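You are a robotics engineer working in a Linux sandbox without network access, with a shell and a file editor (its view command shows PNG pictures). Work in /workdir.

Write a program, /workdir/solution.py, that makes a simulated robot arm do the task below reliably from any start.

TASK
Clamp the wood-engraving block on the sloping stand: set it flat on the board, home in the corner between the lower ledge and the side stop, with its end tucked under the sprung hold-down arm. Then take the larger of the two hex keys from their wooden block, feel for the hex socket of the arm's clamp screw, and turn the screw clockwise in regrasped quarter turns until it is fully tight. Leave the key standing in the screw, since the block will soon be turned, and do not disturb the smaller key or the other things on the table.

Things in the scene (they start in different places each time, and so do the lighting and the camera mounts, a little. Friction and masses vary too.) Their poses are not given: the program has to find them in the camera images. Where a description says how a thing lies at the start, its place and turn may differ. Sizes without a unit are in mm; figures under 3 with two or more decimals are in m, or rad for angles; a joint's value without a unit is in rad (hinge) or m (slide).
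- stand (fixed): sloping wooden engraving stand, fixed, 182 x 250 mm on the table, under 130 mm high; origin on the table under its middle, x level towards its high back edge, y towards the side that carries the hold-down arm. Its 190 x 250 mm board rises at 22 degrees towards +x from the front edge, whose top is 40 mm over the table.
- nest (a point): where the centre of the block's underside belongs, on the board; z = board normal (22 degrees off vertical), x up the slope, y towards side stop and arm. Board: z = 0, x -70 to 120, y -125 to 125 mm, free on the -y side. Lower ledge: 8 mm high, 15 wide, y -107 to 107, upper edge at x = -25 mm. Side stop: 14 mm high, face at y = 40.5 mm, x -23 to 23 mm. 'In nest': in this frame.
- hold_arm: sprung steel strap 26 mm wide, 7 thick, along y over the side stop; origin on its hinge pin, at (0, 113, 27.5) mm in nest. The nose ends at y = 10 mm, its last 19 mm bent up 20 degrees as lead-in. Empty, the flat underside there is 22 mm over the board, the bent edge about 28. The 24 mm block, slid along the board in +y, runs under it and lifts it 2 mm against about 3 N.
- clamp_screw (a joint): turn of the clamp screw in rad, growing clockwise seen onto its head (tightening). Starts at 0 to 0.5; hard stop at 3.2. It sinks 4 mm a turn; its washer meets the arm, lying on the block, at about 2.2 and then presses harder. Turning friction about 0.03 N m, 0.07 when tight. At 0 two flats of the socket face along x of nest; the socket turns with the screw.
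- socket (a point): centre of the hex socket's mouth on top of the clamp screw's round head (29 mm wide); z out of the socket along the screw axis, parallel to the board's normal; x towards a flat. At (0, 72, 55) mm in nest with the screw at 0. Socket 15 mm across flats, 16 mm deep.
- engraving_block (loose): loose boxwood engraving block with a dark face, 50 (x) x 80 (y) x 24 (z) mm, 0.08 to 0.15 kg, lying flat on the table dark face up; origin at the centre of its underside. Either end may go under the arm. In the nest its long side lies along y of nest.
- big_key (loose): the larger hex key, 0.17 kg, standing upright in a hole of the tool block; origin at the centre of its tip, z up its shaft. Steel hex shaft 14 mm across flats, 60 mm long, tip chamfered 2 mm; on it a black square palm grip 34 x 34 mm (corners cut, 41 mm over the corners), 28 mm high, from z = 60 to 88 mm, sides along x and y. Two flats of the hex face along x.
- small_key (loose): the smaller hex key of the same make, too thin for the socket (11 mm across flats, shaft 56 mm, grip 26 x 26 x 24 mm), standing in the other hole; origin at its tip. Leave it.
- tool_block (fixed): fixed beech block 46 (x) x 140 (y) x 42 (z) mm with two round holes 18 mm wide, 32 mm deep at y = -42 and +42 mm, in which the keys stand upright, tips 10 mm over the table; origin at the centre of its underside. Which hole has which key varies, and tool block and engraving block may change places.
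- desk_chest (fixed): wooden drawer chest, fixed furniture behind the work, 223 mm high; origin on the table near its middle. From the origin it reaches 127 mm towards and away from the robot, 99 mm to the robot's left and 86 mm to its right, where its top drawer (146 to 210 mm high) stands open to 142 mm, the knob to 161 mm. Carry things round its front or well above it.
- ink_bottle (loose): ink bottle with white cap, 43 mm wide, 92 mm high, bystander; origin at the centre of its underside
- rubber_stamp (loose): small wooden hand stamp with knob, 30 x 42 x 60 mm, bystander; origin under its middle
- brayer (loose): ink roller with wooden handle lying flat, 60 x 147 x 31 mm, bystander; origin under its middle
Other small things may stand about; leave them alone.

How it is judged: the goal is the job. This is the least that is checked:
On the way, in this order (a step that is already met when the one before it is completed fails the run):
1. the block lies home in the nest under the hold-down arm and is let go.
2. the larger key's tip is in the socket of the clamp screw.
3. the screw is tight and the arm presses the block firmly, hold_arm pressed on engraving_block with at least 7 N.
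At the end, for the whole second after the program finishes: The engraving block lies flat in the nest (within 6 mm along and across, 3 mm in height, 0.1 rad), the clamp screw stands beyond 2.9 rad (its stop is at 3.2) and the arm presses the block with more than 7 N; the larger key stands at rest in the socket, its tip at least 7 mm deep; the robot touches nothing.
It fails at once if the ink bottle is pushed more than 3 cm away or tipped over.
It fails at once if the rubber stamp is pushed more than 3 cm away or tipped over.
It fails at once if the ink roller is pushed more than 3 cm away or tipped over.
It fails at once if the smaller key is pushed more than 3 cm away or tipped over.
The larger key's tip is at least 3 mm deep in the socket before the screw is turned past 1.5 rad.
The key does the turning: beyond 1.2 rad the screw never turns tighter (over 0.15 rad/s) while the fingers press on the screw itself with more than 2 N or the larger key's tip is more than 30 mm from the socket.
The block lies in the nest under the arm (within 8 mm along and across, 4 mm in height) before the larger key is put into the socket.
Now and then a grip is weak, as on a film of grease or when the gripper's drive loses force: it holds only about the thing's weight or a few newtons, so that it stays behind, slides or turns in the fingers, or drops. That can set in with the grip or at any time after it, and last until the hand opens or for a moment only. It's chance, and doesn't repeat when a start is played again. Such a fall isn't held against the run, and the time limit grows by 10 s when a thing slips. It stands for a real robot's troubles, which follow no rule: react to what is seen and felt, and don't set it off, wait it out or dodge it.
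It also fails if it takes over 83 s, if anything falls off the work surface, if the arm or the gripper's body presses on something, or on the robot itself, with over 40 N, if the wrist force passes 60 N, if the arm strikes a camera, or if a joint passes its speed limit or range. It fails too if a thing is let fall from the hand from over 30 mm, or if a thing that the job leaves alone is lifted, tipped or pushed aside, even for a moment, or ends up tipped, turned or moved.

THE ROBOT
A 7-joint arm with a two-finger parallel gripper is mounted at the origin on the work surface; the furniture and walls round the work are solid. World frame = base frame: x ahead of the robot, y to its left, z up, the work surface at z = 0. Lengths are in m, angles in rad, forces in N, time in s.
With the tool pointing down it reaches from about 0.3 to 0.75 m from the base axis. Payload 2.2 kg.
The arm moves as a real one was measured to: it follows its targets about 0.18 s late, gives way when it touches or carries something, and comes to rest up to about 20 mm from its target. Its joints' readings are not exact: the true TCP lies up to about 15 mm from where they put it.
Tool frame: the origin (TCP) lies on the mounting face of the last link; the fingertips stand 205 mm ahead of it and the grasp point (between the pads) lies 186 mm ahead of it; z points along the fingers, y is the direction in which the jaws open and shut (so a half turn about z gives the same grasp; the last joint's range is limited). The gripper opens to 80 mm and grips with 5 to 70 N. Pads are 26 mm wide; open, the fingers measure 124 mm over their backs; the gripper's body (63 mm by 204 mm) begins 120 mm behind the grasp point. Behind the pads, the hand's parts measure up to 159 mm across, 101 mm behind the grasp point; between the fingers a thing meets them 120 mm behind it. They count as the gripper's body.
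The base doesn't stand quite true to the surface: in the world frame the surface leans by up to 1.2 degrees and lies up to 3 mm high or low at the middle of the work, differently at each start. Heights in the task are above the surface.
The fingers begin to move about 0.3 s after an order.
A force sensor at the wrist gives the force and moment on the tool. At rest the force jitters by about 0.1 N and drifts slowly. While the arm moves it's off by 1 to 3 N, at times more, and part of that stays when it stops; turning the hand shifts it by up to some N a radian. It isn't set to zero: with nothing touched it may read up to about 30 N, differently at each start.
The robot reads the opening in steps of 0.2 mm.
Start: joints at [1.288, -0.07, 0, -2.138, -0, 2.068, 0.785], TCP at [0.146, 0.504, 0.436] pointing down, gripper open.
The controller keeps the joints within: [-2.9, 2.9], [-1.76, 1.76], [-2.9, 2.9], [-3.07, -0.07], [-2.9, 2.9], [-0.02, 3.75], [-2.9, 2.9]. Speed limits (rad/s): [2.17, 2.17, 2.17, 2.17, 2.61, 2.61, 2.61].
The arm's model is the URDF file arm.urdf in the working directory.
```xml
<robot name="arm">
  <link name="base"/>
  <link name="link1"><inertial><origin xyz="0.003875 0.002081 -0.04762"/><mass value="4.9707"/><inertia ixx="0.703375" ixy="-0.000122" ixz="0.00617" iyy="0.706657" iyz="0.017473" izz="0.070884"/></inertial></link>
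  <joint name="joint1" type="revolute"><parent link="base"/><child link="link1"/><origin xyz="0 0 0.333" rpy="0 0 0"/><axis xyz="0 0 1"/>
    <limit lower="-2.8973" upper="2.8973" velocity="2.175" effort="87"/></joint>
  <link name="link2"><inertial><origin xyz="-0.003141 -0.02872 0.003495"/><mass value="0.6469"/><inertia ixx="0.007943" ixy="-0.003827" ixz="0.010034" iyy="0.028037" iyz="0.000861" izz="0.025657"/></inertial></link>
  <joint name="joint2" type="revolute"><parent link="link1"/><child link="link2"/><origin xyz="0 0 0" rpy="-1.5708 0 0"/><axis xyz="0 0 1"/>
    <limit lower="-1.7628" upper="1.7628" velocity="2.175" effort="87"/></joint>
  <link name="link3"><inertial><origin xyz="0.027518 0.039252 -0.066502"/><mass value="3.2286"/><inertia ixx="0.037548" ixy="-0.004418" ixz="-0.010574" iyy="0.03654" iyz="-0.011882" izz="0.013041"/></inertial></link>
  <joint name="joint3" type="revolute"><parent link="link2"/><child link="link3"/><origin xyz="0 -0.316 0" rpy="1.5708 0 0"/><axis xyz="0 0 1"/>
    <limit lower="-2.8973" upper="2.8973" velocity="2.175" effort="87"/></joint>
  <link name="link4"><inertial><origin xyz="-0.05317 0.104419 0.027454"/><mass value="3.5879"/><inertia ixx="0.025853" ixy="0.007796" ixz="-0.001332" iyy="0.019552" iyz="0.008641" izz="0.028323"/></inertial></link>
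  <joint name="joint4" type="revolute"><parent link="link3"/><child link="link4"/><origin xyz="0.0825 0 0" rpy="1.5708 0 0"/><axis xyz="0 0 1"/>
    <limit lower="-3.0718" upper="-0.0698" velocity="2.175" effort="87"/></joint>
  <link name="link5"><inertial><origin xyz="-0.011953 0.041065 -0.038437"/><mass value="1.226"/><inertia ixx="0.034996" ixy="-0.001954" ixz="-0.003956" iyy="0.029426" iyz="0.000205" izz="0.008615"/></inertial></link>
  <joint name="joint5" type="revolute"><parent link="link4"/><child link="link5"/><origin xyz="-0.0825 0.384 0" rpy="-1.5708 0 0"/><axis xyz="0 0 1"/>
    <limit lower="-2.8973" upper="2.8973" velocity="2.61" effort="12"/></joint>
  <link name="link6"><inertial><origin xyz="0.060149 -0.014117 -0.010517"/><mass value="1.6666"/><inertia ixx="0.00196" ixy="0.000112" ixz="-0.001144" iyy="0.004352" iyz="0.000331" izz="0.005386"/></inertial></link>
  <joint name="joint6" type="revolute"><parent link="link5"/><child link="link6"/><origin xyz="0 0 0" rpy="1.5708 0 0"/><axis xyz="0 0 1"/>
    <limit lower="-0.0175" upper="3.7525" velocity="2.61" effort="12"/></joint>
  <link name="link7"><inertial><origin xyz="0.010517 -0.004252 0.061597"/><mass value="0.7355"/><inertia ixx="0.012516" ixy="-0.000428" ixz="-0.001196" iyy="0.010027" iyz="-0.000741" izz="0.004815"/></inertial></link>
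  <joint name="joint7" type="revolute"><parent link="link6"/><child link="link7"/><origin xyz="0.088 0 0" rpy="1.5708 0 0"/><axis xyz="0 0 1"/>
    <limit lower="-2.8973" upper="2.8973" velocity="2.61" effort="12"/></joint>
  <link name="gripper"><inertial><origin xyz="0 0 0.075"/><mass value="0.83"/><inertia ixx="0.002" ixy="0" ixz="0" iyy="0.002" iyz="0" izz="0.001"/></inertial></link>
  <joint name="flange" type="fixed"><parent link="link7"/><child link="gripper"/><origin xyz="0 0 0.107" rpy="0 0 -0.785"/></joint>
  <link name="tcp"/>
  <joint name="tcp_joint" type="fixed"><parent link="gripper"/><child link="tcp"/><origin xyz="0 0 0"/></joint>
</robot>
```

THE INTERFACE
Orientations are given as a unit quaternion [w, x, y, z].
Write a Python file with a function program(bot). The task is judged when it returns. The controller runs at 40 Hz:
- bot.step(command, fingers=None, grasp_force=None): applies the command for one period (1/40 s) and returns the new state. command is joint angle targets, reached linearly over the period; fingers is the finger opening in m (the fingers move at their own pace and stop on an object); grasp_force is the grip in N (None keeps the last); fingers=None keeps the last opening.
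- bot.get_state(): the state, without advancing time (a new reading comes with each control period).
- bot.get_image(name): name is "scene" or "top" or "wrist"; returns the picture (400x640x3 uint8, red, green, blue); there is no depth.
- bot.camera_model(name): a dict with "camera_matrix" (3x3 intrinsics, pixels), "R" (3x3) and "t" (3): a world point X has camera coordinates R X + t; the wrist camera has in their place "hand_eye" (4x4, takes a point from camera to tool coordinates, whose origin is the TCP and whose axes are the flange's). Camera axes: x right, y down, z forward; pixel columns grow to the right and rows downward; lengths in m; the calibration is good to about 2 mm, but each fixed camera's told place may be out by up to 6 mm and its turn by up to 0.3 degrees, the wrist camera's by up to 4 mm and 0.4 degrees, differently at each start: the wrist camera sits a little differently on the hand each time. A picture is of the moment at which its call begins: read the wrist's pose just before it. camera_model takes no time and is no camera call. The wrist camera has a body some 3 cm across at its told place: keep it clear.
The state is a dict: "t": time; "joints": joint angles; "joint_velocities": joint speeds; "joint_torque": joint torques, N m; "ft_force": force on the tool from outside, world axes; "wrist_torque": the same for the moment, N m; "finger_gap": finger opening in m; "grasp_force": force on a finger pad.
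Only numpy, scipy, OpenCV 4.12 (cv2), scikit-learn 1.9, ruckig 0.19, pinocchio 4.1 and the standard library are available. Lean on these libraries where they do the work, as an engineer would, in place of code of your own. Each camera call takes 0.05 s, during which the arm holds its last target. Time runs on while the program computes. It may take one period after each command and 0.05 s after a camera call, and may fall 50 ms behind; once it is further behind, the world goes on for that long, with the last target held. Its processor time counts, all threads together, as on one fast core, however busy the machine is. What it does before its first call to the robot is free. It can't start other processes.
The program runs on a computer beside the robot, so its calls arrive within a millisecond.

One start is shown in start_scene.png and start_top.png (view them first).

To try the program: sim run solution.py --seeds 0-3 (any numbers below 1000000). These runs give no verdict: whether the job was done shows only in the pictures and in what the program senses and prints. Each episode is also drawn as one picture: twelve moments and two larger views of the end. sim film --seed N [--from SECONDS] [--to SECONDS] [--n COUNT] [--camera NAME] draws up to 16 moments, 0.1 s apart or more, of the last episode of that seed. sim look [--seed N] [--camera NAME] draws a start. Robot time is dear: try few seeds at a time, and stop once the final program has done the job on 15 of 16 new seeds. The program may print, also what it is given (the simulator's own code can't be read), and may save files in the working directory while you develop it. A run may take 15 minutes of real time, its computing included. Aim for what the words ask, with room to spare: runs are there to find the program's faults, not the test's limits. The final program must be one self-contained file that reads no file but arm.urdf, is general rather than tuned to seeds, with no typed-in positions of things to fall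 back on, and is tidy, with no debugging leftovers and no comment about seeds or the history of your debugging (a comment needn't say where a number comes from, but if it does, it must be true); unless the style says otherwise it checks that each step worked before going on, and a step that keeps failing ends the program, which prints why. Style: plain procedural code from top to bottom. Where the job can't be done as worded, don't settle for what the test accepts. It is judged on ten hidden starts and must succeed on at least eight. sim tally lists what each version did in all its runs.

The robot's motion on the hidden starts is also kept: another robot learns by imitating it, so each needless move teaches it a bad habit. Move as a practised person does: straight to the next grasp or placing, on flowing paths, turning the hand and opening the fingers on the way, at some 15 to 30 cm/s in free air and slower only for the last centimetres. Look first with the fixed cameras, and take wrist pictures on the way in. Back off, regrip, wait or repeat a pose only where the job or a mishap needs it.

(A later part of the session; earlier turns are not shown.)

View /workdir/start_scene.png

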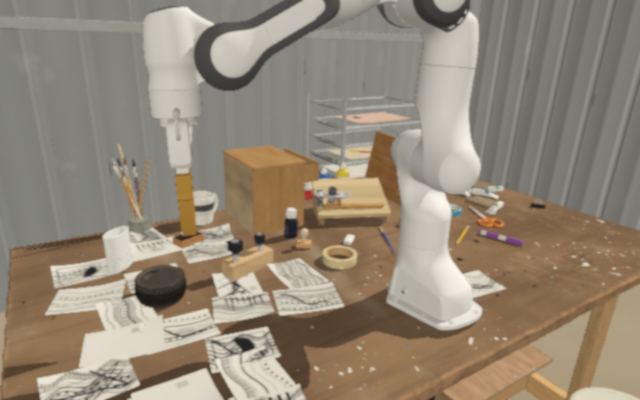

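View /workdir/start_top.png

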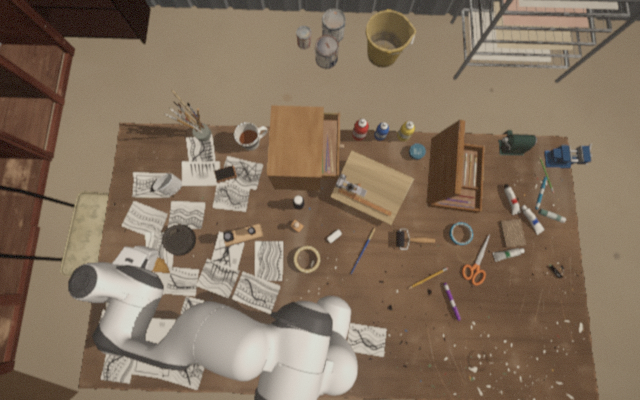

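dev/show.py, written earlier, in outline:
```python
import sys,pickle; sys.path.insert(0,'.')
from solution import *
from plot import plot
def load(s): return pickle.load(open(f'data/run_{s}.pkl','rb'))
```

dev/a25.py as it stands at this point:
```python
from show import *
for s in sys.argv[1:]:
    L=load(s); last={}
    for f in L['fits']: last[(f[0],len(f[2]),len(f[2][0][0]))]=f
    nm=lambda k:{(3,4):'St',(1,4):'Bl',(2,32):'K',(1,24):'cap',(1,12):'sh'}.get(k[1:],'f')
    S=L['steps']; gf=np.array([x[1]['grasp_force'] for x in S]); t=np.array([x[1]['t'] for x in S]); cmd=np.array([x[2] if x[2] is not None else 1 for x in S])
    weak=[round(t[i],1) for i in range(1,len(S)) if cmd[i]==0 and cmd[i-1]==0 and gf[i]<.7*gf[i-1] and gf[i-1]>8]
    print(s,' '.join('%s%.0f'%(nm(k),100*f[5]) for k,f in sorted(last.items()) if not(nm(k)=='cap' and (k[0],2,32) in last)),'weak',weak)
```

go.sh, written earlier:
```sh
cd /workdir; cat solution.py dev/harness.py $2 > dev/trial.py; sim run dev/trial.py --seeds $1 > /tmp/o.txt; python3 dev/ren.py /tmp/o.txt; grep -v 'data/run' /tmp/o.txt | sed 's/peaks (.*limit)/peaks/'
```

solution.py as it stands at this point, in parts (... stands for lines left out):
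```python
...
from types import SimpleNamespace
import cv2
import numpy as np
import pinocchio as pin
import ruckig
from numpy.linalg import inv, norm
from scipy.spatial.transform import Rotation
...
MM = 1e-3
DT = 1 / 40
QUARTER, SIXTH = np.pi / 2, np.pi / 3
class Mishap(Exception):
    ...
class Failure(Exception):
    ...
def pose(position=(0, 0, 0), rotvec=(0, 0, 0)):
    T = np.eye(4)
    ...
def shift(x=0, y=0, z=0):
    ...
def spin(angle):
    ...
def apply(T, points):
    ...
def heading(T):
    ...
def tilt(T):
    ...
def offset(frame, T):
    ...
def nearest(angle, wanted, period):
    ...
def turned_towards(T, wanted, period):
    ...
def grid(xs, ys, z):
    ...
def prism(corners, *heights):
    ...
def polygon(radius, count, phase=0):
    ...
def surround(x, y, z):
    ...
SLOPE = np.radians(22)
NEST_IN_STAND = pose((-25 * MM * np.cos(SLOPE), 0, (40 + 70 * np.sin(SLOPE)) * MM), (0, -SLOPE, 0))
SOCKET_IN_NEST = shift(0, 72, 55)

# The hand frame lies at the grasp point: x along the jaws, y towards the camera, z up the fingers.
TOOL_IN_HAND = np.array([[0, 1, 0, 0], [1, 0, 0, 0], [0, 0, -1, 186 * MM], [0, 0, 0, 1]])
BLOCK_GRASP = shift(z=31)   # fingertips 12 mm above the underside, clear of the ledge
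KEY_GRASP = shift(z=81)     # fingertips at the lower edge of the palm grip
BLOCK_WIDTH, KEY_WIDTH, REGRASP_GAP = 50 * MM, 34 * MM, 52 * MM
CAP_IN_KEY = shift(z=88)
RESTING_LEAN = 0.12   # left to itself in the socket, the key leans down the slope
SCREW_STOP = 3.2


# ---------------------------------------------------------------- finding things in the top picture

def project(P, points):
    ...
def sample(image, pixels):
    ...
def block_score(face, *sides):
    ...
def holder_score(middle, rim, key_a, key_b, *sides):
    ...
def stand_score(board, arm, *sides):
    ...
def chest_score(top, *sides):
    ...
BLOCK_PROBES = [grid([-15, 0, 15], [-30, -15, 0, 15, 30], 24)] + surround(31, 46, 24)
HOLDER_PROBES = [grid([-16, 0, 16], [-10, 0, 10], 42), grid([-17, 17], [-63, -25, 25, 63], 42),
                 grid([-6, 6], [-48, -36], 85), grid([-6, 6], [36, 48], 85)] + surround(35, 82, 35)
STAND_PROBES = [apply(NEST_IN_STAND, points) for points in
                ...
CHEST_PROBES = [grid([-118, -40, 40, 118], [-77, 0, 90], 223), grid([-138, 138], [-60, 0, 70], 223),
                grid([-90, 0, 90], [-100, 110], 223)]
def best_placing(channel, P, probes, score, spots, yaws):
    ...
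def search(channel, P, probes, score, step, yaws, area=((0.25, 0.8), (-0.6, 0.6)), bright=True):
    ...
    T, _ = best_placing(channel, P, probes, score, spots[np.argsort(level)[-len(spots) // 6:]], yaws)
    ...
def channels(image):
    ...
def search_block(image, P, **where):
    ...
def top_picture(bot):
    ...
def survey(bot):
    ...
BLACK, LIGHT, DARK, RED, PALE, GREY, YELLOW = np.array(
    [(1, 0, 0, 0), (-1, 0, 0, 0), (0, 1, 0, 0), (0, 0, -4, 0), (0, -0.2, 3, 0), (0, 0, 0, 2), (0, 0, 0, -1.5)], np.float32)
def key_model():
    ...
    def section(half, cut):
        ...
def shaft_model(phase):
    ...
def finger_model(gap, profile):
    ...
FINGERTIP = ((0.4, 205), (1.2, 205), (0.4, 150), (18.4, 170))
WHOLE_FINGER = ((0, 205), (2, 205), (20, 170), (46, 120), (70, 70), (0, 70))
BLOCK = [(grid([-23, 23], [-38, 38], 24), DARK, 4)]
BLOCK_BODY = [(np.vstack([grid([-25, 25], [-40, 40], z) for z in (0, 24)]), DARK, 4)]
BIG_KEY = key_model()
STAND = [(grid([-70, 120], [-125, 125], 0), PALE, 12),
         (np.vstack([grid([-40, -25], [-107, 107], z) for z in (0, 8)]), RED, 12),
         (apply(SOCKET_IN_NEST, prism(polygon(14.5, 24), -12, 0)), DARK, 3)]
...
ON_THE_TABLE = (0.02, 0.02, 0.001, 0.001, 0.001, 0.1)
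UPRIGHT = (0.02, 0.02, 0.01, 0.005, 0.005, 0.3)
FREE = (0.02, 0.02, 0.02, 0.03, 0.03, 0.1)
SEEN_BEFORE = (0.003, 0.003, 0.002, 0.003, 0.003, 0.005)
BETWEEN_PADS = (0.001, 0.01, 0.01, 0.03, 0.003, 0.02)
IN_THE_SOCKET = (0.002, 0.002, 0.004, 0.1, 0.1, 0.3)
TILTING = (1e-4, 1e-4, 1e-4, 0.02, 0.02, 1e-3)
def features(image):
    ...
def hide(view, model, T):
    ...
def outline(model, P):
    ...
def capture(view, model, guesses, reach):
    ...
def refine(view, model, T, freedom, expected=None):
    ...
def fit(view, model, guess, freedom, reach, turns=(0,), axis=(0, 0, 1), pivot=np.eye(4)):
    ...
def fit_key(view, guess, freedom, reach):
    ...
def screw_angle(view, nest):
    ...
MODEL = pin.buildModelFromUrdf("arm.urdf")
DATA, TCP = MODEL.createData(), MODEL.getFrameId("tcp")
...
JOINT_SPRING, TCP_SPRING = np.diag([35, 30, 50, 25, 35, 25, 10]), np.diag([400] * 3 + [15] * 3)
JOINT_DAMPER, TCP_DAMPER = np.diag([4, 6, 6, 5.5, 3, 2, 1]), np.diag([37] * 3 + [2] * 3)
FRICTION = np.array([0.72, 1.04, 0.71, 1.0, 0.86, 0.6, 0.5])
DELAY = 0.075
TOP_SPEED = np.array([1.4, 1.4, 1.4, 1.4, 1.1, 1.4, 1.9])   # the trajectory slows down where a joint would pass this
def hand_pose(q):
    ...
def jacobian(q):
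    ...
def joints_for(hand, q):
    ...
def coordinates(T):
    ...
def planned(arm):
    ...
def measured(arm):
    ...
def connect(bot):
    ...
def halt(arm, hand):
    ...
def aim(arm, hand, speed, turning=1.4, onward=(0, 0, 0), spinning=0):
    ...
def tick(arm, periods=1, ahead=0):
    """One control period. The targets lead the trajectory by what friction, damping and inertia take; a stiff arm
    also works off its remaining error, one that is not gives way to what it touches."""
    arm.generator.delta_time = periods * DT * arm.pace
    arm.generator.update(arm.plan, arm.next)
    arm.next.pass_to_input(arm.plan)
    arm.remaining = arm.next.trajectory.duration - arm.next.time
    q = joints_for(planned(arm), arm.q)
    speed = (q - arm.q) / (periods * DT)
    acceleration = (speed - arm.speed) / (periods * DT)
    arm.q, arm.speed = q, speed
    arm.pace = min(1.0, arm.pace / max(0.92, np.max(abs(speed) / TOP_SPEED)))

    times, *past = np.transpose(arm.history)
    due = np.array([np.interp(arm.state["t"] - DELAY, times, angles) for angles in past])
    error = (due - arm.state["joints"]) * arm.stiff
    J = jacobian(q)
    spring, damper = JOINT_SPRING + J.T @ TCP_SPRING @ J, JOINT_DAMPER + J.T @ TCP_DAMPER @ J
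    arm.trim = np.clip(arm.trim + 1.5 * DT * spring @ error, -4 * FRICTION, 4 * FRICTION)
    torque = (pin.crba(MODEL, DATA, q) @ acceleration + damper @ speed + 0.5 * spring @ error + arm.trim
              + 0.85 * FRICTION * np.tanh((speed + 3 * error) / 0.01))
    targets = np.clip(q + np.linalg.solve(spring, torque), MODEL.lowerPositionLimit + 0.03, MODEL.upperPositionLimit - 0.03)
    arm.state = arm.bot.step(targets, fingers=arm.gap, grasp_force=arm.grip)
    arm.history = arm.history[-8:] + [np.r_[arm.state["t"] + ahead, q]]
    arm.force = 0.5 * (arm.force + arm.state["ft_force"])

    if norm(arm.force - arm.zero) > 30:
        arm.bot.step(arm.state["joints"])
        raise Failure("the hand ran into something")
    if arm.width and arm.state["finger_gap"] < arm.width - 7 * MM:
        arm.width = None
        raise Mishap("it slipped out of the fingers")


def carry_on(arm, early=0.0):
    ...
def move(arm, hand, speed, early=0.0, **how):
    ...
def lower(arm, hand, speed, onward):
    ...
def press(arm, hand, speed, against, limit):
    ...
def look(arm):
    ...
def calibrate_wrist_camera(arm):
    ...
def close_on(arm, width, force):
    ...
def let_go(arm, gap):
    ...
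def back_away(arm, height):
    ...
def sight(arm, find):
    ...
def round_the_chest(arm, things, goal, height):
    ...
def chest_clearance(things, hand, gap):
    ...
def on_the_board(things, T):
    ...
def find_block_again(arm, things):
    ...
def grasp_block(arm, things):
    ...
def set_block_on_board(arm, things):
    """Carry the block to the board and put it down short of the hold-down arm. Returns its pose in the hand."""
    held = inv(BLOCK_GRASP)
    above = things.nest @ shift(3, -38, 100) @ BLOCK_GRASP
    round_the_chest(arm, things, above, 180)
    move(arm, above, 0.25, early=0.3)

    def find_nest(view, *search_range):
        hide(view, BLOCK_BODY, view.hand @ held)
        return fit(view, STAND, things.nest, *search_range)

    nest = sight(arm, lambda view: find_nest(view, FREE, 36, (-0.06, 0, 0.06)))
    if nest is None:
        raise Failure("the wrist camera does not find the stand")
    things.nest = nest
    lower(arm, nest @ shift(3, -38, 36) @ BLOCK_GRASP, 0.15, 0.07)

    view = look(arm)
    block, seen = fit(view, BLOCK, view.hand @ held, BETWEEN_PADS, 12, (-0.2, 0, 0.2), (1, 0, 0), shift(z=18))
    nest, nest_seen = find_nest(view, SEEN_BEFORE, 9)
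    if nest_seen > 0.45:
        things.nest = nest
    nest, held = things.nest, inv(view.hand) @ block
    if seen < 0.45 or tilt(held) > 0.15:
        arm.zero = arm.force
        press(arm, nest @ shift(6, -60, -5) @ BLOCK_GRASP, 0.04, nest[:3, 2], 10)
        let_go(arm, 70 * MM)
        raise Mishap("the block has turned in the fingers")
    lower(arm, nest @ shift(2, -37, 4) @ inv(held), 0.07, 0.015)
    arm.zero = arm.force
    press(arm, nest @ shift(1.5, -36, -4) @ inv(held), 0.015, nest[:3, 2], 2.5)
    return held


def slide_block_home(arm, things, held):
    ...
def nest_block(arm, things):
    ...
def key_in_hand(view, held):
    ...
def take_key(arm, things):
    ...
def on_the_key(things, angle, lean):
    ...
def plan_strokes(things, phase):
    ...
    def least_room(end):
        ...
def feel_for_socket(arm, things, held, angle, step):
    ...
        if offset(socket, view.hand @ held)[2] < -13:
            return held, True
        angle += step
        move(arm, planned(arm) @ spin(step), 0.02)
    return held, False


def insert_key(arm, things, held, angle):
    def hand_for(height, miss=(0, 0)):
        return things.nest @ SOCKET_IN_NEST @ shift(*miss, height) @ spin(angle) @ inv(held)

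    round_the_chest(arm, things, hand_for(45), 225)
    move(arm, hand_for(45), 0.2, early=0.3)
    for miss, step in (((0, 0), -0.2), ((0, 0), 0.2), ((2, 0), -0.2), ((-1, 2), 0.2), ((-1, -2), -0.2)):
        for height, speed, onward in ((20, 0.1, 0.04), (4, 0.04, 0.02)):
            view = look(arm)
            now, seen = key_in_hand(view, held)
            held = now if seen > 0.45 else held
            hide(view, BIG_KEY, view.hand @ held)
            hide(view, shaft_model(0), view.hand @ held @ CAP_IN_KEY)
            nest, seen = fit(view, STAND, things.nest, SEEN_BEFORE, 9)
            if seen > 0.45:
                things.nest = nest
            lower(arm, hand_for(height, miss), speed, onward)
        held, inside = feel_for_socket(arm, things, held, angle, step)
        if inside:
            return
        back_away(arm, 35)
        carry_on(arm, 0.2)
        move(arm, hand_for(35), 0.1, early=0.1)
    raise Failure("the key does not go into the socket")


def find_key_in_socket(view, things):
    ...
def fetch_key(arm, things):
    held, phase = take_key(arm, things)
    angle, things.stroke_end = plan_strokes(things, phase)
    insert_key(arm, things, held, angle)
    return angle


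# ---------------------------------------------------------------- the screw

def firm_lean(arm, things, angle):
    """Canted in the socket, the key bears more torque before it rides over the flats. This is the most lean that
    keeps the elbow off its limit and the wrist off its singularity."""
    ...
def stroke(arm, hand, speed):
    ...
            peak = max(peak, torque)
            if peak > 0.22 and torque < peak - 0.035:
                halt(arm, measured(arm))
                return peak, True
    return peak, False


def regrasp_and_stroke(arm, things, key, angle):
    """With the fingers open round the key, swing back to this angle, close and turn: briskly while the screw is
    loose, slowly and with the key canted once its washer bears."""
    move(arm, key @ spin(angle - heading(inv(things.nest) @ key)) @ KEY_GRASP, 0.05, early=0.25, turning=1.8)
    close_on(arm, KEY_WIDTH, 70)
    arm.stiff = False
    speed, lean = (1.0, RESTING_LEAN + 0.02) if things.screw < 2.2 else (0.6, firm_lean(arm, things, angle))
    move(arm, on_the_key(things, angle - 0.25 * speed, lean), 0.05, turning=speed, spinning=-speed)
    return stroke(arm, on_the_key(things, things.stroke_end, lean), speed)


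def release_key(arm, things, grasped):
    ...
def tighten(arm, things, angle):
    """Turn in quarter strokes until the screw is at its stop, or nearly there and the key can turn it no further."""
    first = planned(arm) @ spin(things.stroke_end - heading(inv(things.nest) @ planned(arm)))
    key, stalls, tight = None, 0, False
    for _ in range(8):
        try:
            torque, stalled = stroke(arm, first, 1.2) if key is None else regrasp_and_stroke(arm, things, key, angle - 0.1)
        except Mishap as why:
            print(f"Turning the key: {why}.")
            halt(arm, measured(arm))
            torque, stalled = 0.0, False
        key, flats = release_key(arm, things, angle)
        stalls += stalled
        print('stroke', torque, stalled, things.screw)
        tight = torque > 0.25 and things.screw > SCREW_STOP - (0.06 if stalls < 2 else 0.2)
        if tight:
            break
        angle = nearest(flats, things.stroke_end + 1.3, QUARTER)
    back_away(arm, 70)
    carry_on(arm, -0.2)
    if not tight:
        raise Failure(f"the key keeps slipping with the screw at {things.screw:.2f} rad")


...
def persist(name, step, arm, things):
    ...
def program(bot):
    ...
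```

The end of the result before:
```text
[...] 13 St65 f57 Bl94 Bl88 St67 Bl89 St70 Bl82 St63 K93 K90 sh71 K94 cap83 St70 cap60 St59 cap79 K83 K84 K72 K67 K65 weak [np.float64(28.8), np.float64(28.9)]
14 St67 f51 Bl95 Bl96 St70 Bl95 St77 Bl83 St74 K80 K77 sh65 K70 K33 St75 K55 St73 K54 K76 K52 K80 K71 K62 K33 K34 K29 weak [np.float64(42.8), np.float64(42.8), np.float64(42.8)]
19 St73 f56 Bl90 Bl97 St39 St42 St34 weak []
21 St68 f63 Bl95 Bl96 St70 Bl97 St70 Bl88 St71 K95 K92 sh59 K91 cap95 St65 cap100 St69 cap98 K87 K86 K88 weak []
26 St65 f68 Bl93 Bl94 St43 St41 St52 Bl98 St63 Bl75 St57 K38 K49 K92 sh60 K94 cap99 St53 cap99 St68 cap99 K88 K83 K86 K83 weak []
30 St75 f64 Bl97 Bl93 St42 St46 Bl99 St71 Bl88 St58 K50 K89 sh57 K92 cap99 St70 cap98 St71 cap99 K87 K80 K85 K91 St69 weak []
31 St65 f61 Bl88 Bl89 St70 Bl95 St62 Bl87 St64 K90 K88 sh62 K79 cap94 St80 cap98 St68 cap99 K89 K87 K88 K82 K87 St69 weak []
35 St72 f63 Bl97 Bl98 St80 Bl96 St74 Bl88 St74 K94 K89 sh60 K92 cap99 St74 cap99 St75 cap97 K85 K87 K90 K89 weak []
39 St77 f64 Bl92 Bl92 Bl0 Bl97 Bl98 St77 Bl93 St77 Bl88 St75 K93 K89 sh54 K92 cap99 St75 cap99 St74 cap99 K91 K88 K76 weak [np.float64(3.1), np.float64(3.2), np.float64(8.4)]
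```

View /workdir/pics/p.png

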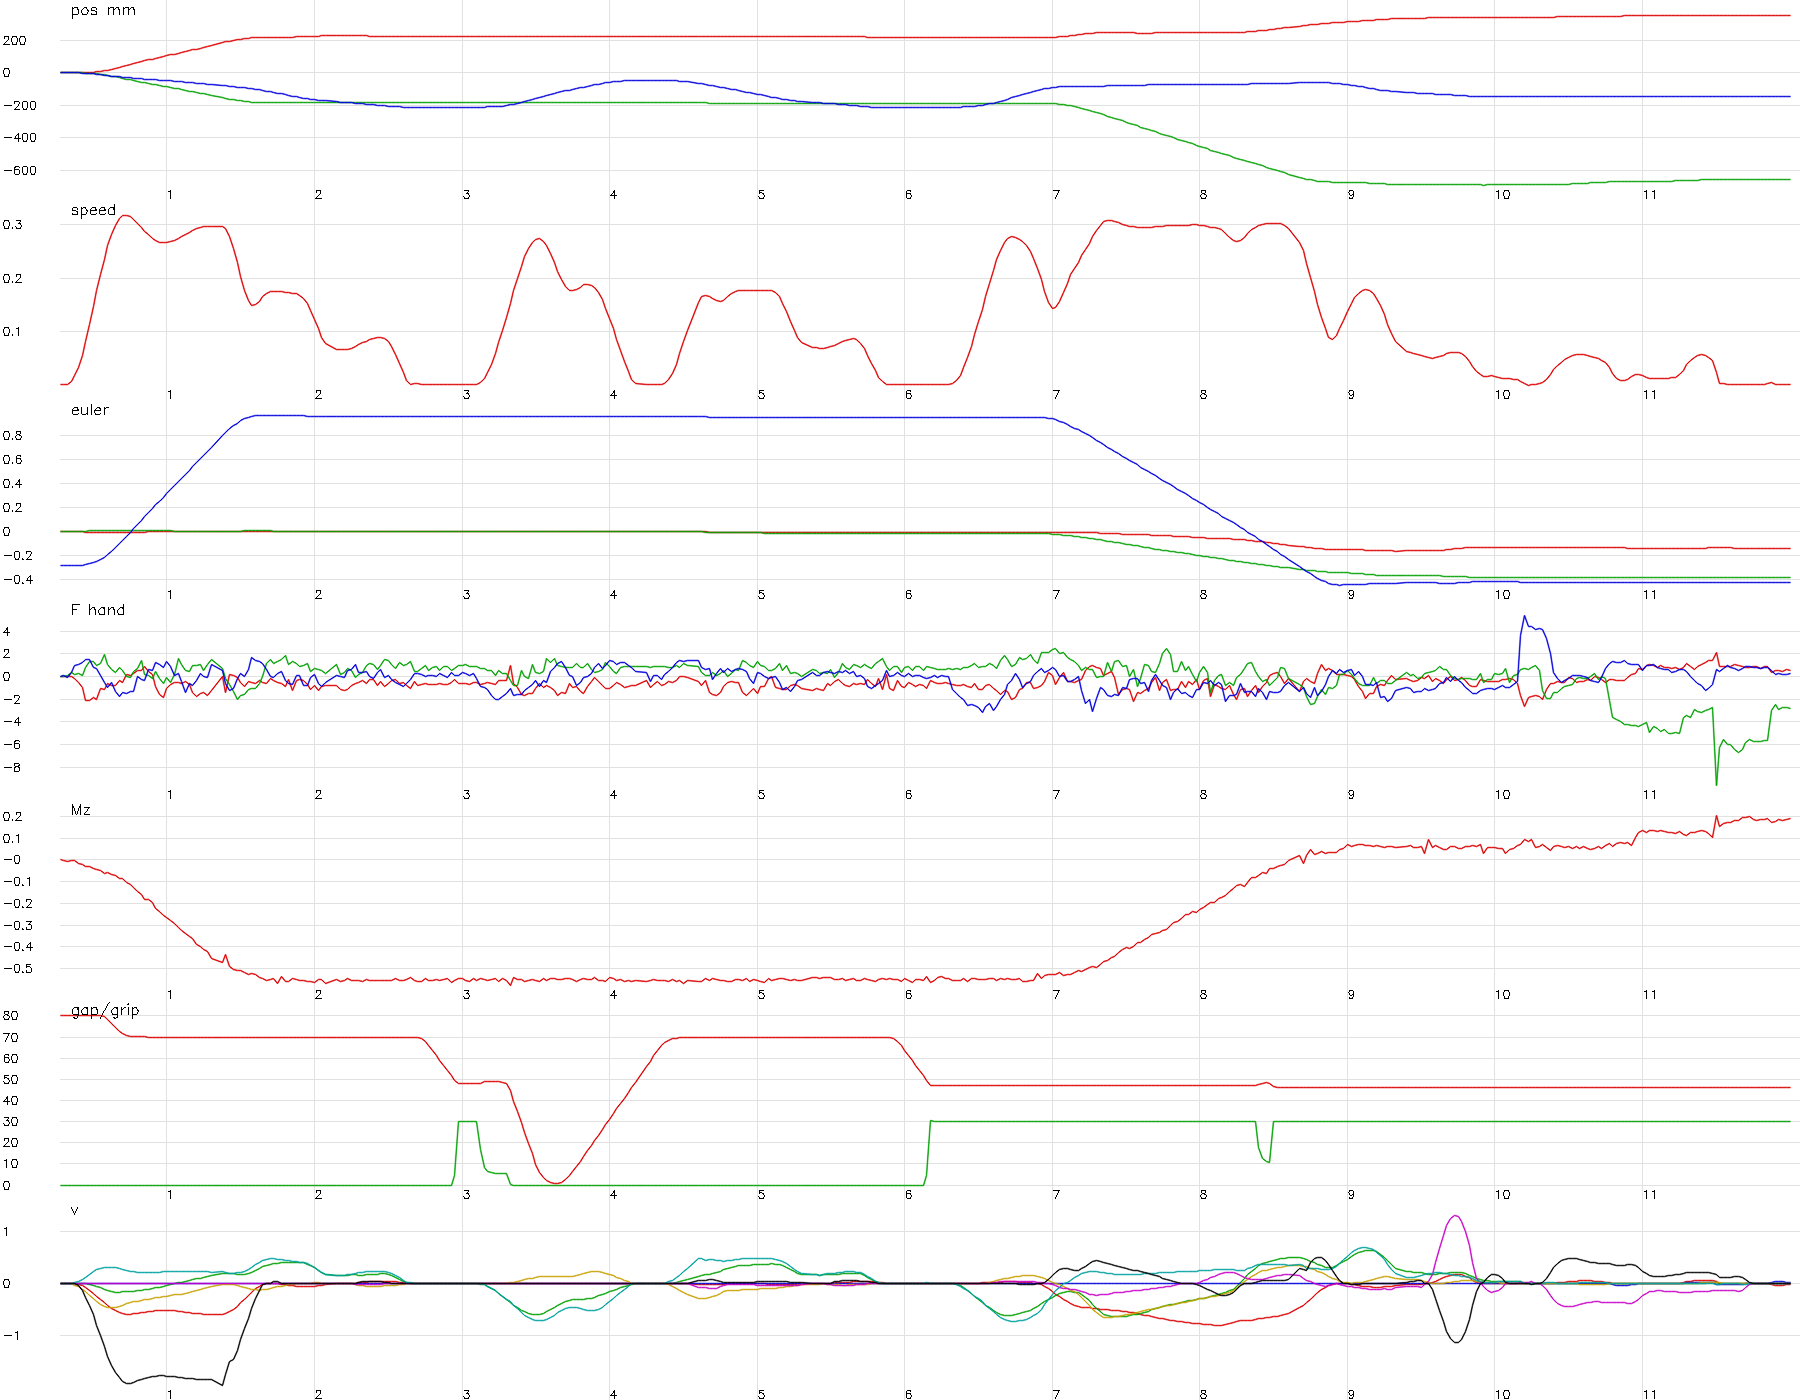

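```bash
cd /workdir && cat > dev/x5.py <<'E'
import random as _r
def FAULT(mem,L,fingers,force):
    if not L['steps']: return fingers,force
    st=L['steps'][-1][1]; H=hand_pose(st['joints']); gap=st['finger_gap']
    kind='block' if gap>.042 else 'key'
    if fingers==0 and st['grasp_force']>20 and H[2,3]>.16 and kind not in mem and H[1,3]<mem.setdefault('y'+kind,_r.SystemRandom().uniform(*YR[kind])):
        mem[kind]=1; mem['until']=st['t']+.25; mem['gap']=gap+.008; print('DROP',kind,H[:3,3].round(3))
    if st['t']<mem.get('until',0): return mem['gap'],force
    return fingers,force
YR=dict(block=(-.1,.3),key=(-.05,.3))
E
cat > dev/x6.py <<'E'
_fk=fetch_key
def fetch_key(arm,things):
    try: return _fk(arm,things)
    except Mishap:
        hand=measured(arm); arm.gap=.07; print('lost at',hand[:3,3].round(3))
        move(arm,pose((*hand[:2,3],.23),(0,0,heading(hand))),.2,early=-.3); v=look(arm); _L['drop']=(v.image,v.P,v.hand,things,arm.state['finger_gap']); _L['top']=top_picture(arm.bot); raise Failure('end')
E
cat dev/x5.py dev/x6.py > dev/x56.py; bash dev/go.sh 19,22,24 dev/x56.py
```

```text
seed 19: ran (25.7 s, 0.15 s of it while the program computed)
  peaks: {'wrist_N': 5.11, 'joint_speed': 0.68}
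  printed:
    5.0 DROP block [0.4  0.   0.18]
    5.7 Nesting the block: it slipped out of the fingers.
    22.2 DROP key [ 0.4  -0.05  0.23]
    22.9 lost at [ 0.51 -0.09  0.23]
    24.4 Stopped: end.
seed 22: ran (8.65 s, 0.15 s of it while the program computed)
  peaks: {'wrist_N': 2.84, 'joint_speed': 0.4}
  printed:
    5.5 DROP block [ 0.41 -0.09  0.18]
    6.2 Nesting the block: it slipped out of the fingers.
    7.3 Stopped: the block is nowhere to be seen with its dark face up.
seed 24: ran (9.01 s, 0.18 s of it while the program computed)
  peaks: {'wrist_N': 2.82, 'joint_speed': 0.61}
  printed:
    6.1 DROP block [0.4  0.08 0.18]
    6.8 Nesting the block: it slipped out of the fingers.
    7.7 Stopped: the block is nowhere to be seen with its dark face up.
seed 19 drawn, picture: /workdir/pics/film_66_19.png
seed 22 drawn, picture: /workdir/pics/film_66_22.png
seed 24 drawn, picture: /workdir/pics/film_66_24.png
3 run
```

```bash
cd /workdir && cat > dev/a26.py <<'E'
from show import *
rows=[]
for s in sys.argv[1:]:
    L=load(s); w=[p for p in L['pics'] if p[0]=='wrist'][-1][2]; t=[p for p in L['pics'] if p[0]=='top'][-1][2]
    rows.append(np.hstack([cv2.resize(w,None,fx=1.5,fy=1.5),cv2.resize(t[50:350,100:500],None,fx=2,fy=2)]))
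cv2.imwrite('pics/t.png',np.vstack(rows)[...,::-1])
E
python3 dev/a26.py 19 22 24; cp data/run_19.pkl data/drop_19.pkl;cp data/run_22.pkl data/drop_22.pkl;cp data/run_24.pkl data/drop_24.pkl
```

View /workdir/pics/t.png

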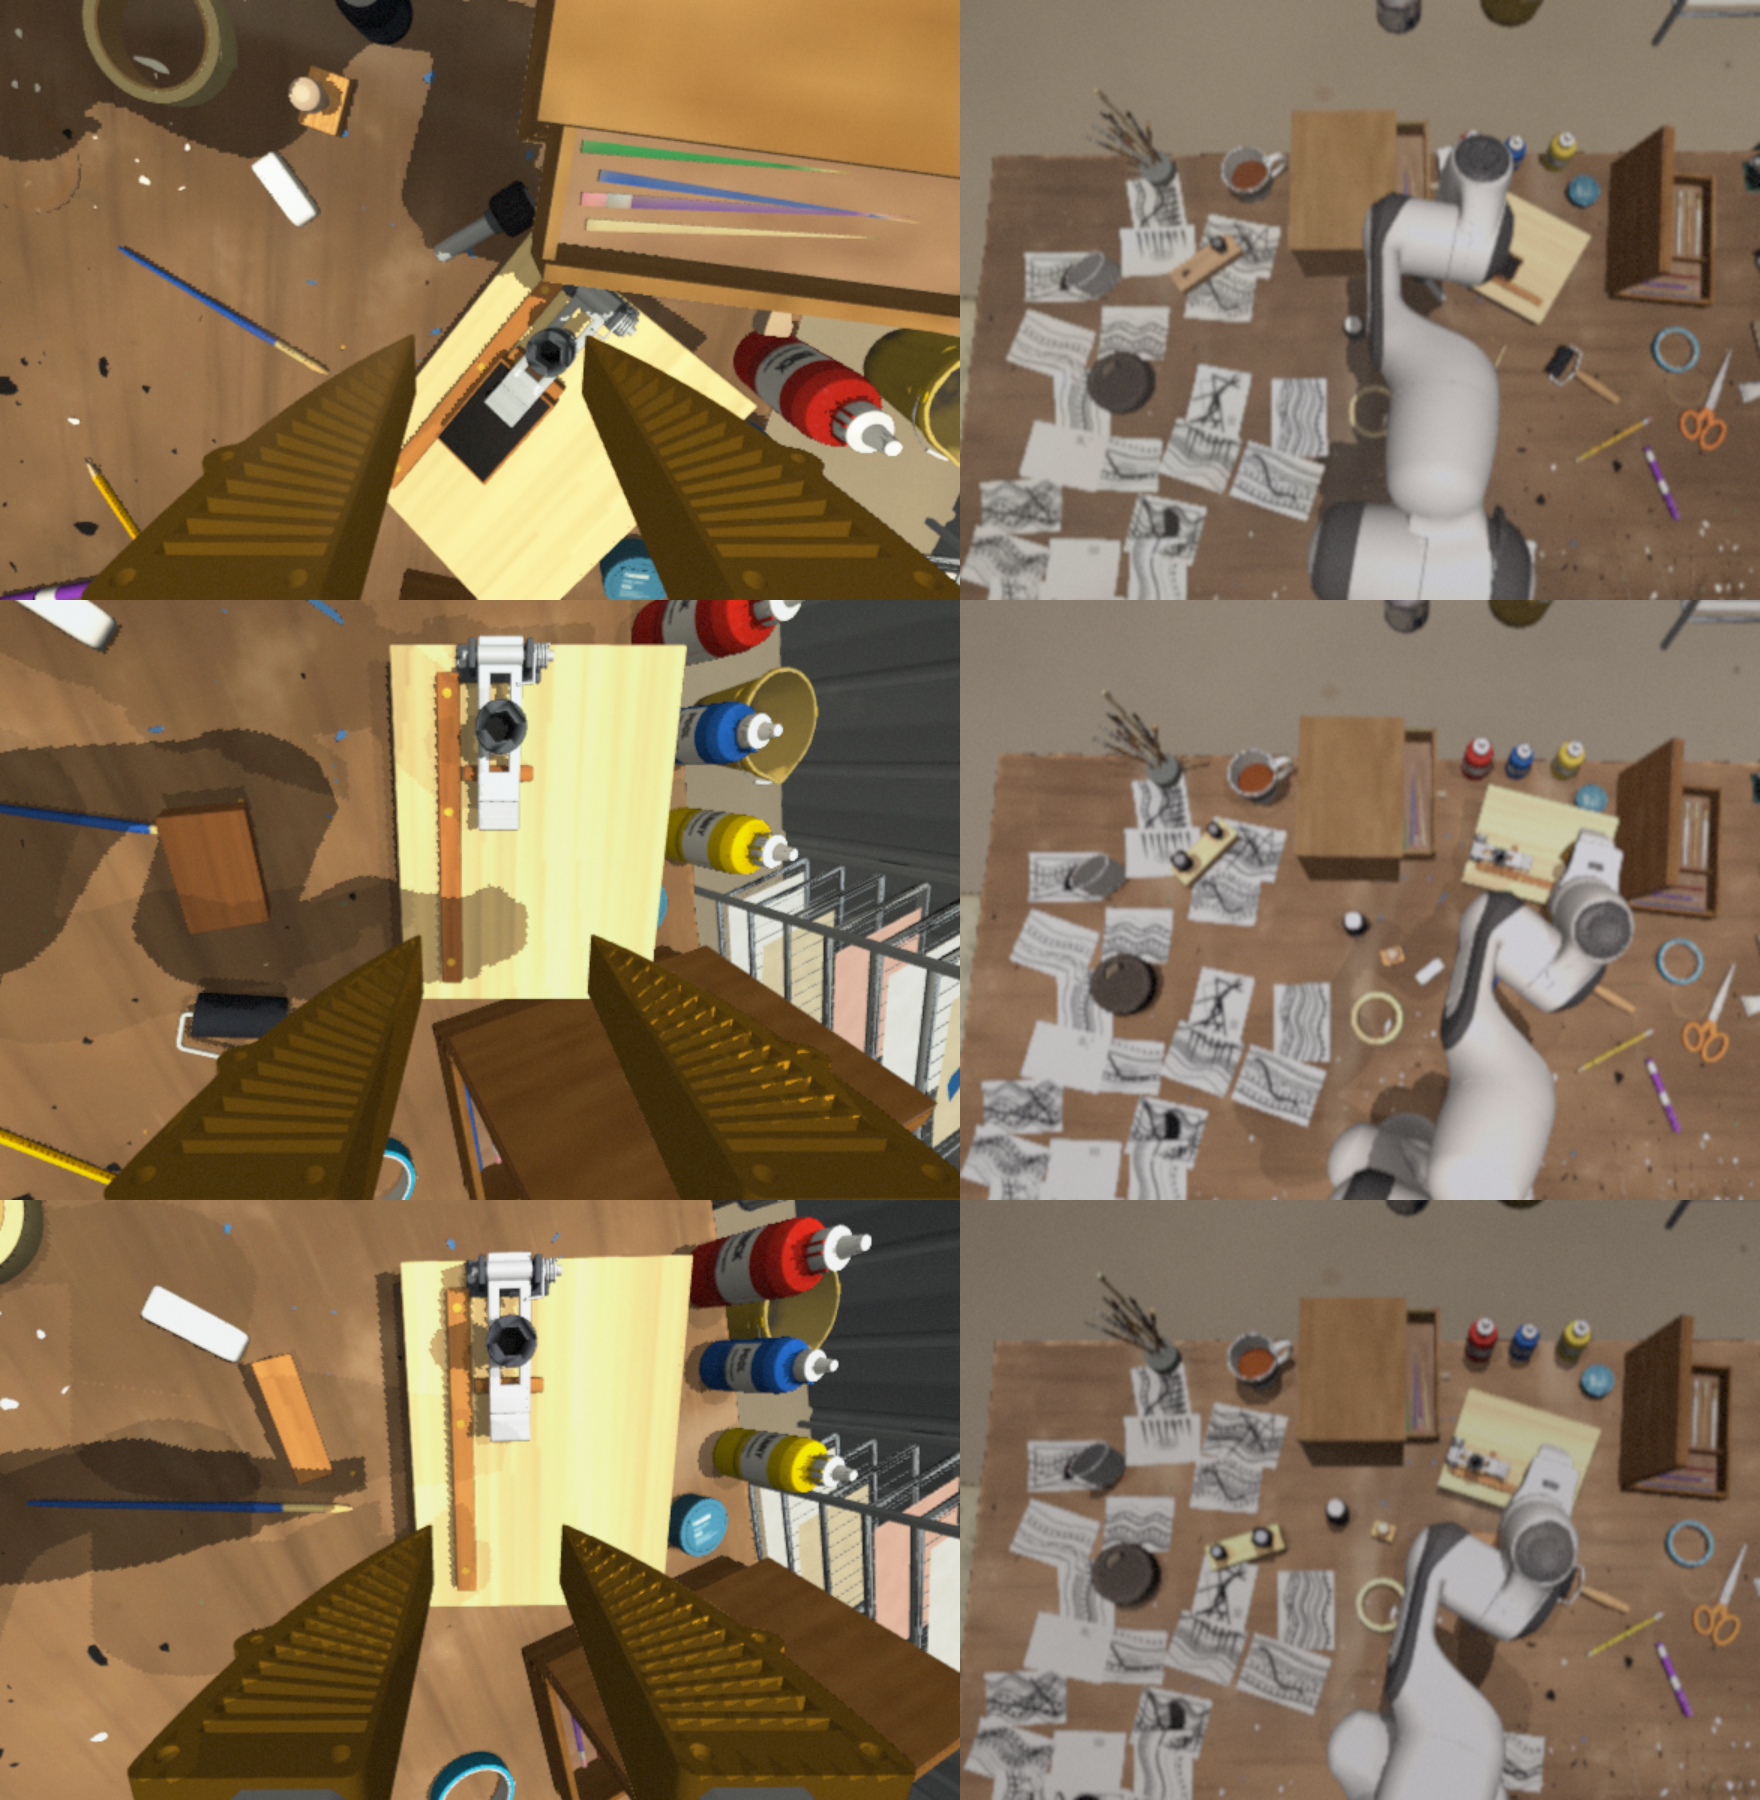

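```bash
cd /workdir && python3 - <<'E'
s=open('solution.py').read()
s=s.replace('''        raise Mishap("it slipped out of the fingers")
''','''        raise Mishap("it slipped out of the fingers")
    if arm.width and arm.state["grasp_force"] < 0.6 * arm.grip:
        arm.grip = FULL_GRIP
''')
s=s.replace("CAP_IN_KEY = shift(z=88)","FULL_GRIP = 70\nCAP_IN_KEY = shift(z=88)")
s=s.replace('''def regrasp_and_stroke(arm, things, key, angle):
    """With the fingers open round the key, swing back to this angle, close and turn: briskly while the screw is
    loose, slowly and with the key canted once its washer bears."""
    move(arm, key @ spin(angle - heading(inv(things.nest) @ key)) @ KEY_GRASP, 0.05, early=0.25, turning=1.8)
    close_on(arm, KEY_WIDTH, 70)
    arm.stiff = False
    speed''','''def regrasp_key(arm, things, key, angle):
    """With the fingers open round the standing key, swing to this angle and close."""
    move(arm, key @ spin(angle - heading(inv(things.nest) @ key)) @ KEY_GRASP, 0.05, early=0.25, turning=1.8)
    close_on(arm, KEY_WIDTH, FULL_GRIP)
    arm.stiff = False


def next_stroke(arm, things, key, angle):
    """Regrasp and turn: briskly while the screw is loose, slowly and with the key canted once its washer bears."""
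    regrasp_key(arm, things, key, angle)
    speed''')
s=s.replace("regrasp_and_stroke(arm, things, key, angle - 0.1)","next_stroke(arm, things, key, angle - 0.1)")
s=s.replace('''    insert_key(arm, things, held, angle)
    return angle
''','''    try:
        insert_key(arm, things, held, angle)
    except Mishap:
        if norm(offset(on_the_key(things, angle, 0), measured(arm))) > 70:
            raise
        halt(arm, measured(arm))
        key, angle = release_key(arm, things, angle)
        regrasp_key(arm, things, key, angle)
    return angle
''')
s=s.replace("round_the_chest(arm, things, above, 180)","round_the_chest(arm, things, above, 170)")
open('solution.py','w').write(s)
E
bash dev/go.sh 40-47; python3 dev/a25.py 40 41 42 43 44 45 46 47
```

```text
seed 40: ran (32.37 s, 0.17 s of it while the program computed)
  peaks: {'wrist_N': 13.59, 'joint_speed': 0.72}
  printed:
    21.7 stroke 0.07 False 1.47
    25.9 stroke 0.18 False 2.76
    30.2 stroke 0.38 True 3.21
    31.1 The block is clamped and the key stands in the screw, which is at 3.21 rad.
seed 41: ran (30.95 s, 0.17 s of it while the program computed)
  peaks: {'wrist_N': 10.67, 'joint_speed': 0.71}
  printed:
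    21.7 stroke 0.07 False 1.95
    25.9 stroke 0.30 True 3.08
    28.8 stroke 0.34 True 3.17
    29.6 The block is clamped and the key stands in the screw, which is at 3.17 rad.
seed 42: ran (32.12 s, 0.17 s of it while the program computed)
  peaks: {'wrist_N': 12.02, 'joint_speed': 0.71}
  printed:
    21.7 stroke 0.07 False 1.59
    26.0 stroke 0.21 False 2.95
    29.9 stroke 0.36 True 3.25
    30.8 The block is clamped and the key stands in the screw, which is at 3.25 rad.
seed 43: ran (33.33 s, 0.18 s of it while the program computed)
  peaks: {'wrist_N': 12.32, 'joint_speed': 0.77}
  printed:
    22.5 stroke 0.07 False 1.66
    26.8 stroke 0.24 False 3.05
    30.9 stroke 0.37 True 3.26
    32.0 The block is clamped and the key stands in the screw, which is at 3.26 rad.
seed 44: ran (36.98 s, 0.15 s of it while the program computed)
  peaks: {'wrist_N': 7.53, 'joint_speed': 0.73}
  printed:
    16.0 Fetching the key: it slipped out of the fingers.
    26.1 stroke 0.06 False 1.64
    30.5 stroke 0.23 False 2.92
    34.6 stroke 0.36 True 3.22
    35.7 The block is clamped and the key stands in the screw, which is at 3.22 rad.
seed 45: ran (34.23 s, 0.16 s of it while the program computed)
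  peaks: {'wrist_N': 9.63, 'joint_speed': 0.75}
  printed:
    21.5 stroke 0.08 False 1.80
    25.8 stroke 0.28 False 3.02
    29.3 stroke 0.31 True 3.06
    32.0 stroke 0.31 True 3.08
    32.9 The block is clamped and the key stands in the screw, which is at 3.08 rad.
seed 46: ran (31.03 s, 0.16 s of it while the program computed)
  peaks: {'wrist_N': 7.99, 'joint_speed': 0.71}
  printed:
    21.8 stroke 0.07 False 1.90
    26.0 stroke 0.25 True 3.00
    28.8 stroke 0.27 True 3.10
    29.7 The block is clamped and the key stands in the screw, which is at 3.10 rad.
seed 47: ran (34.74 s, 0.17 s of it while the program computed)
  peaks: {'wrist_N': 9.33, 'joint_speed': 0.85}
  printed:
    21.5 stroke 0.08 False 1.47
    25.7 stroke 0.20 False 2.76
    29.7 stroke 0.37 True 3.11
    32.5 stroke 0.38 True 3.16
    33.4 The block is clamped and the key stands in the screw, which is at 3.16 rad.
seed 40 drawn, picture: /workdir/pics/film_74_40.png
seed 41 drawn, picture: /workdir/pics/film_74_41.png
seed 42 drawn, picture: /workdir/pics/film_74_42.png
seed 43 drawn, picture: /workdir/pics/film_74_43.png
seed 44 drawn, picture: /workdir/pics/film_74_44.png
seed 45 drawn, picture: /workdir/pics/film_74_45.png
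seed 46 drawn, picture: /workdir/pics/film_74_46.png
seed 47 drawn, picture: /workdir/pics/film_74_47.png
8 run
40 St70 f60 Bl98 Bl95 St39 St77 Bl96 St74 Bl87 St64 K58 K91 sh58 K92 cap99 St61 cap99 St64 cap99 K87 K88 K88 weak []
41 St64 f64 Bl90 Bl86 St69 Bl89 St67 Bl81 St68 K88 K87 sh97 K92 cap98 St80 cap98 St68 cap99 K84 K83 K86 weak []
42 St73 f49 Bl94 Bl96 St78 Bl99 St69 Bl88 St72 K90 K83 sh97 K92 cap98 St74 cap94 St76 cap98 K87 K82 K66 weak []
43 St68 f63 Bl93 Bl93 St58 Bl96 St63 Bl85 St54 K49 K90 sh62 K94 cap98 St63 cap96 St72 cap98 cap97 cap97 K87 K87 K84 weak []
44 St65 f66 Bl72 Bl85 St50 Bl93 St56 Bl84 St40 K49 K88 K90 K88 sh95 K95 cap99 St42 cap98 St59 cap99 K91 K89 K88 weak [np.float64(15.7), np.float64(15.7), np.float64(15.8)]
45 St68 f58 Bl95 Bl97 St82 Bl97 St76 Bl87 St77 K90 K89 sh94 K94 cap97 St71 cap98 St72 cap98 K84 K84 K90 K90 weak []
46 St68 f47 Bl95 Bl90 St71 Bl97 St72 Bl87 St74 K91 K92 sh60 K87 cap98 St85 cap94 St76 cap93 K87 K86 K81 weak []
47 St72 f62 Bl84 Bl93 St44 St73 Bl97 St72 Bl85 St62 K47 K93 sh63 K94 cap99 St56 cap98 St63 cap99 K88 K81 K87 K88 weak []
```

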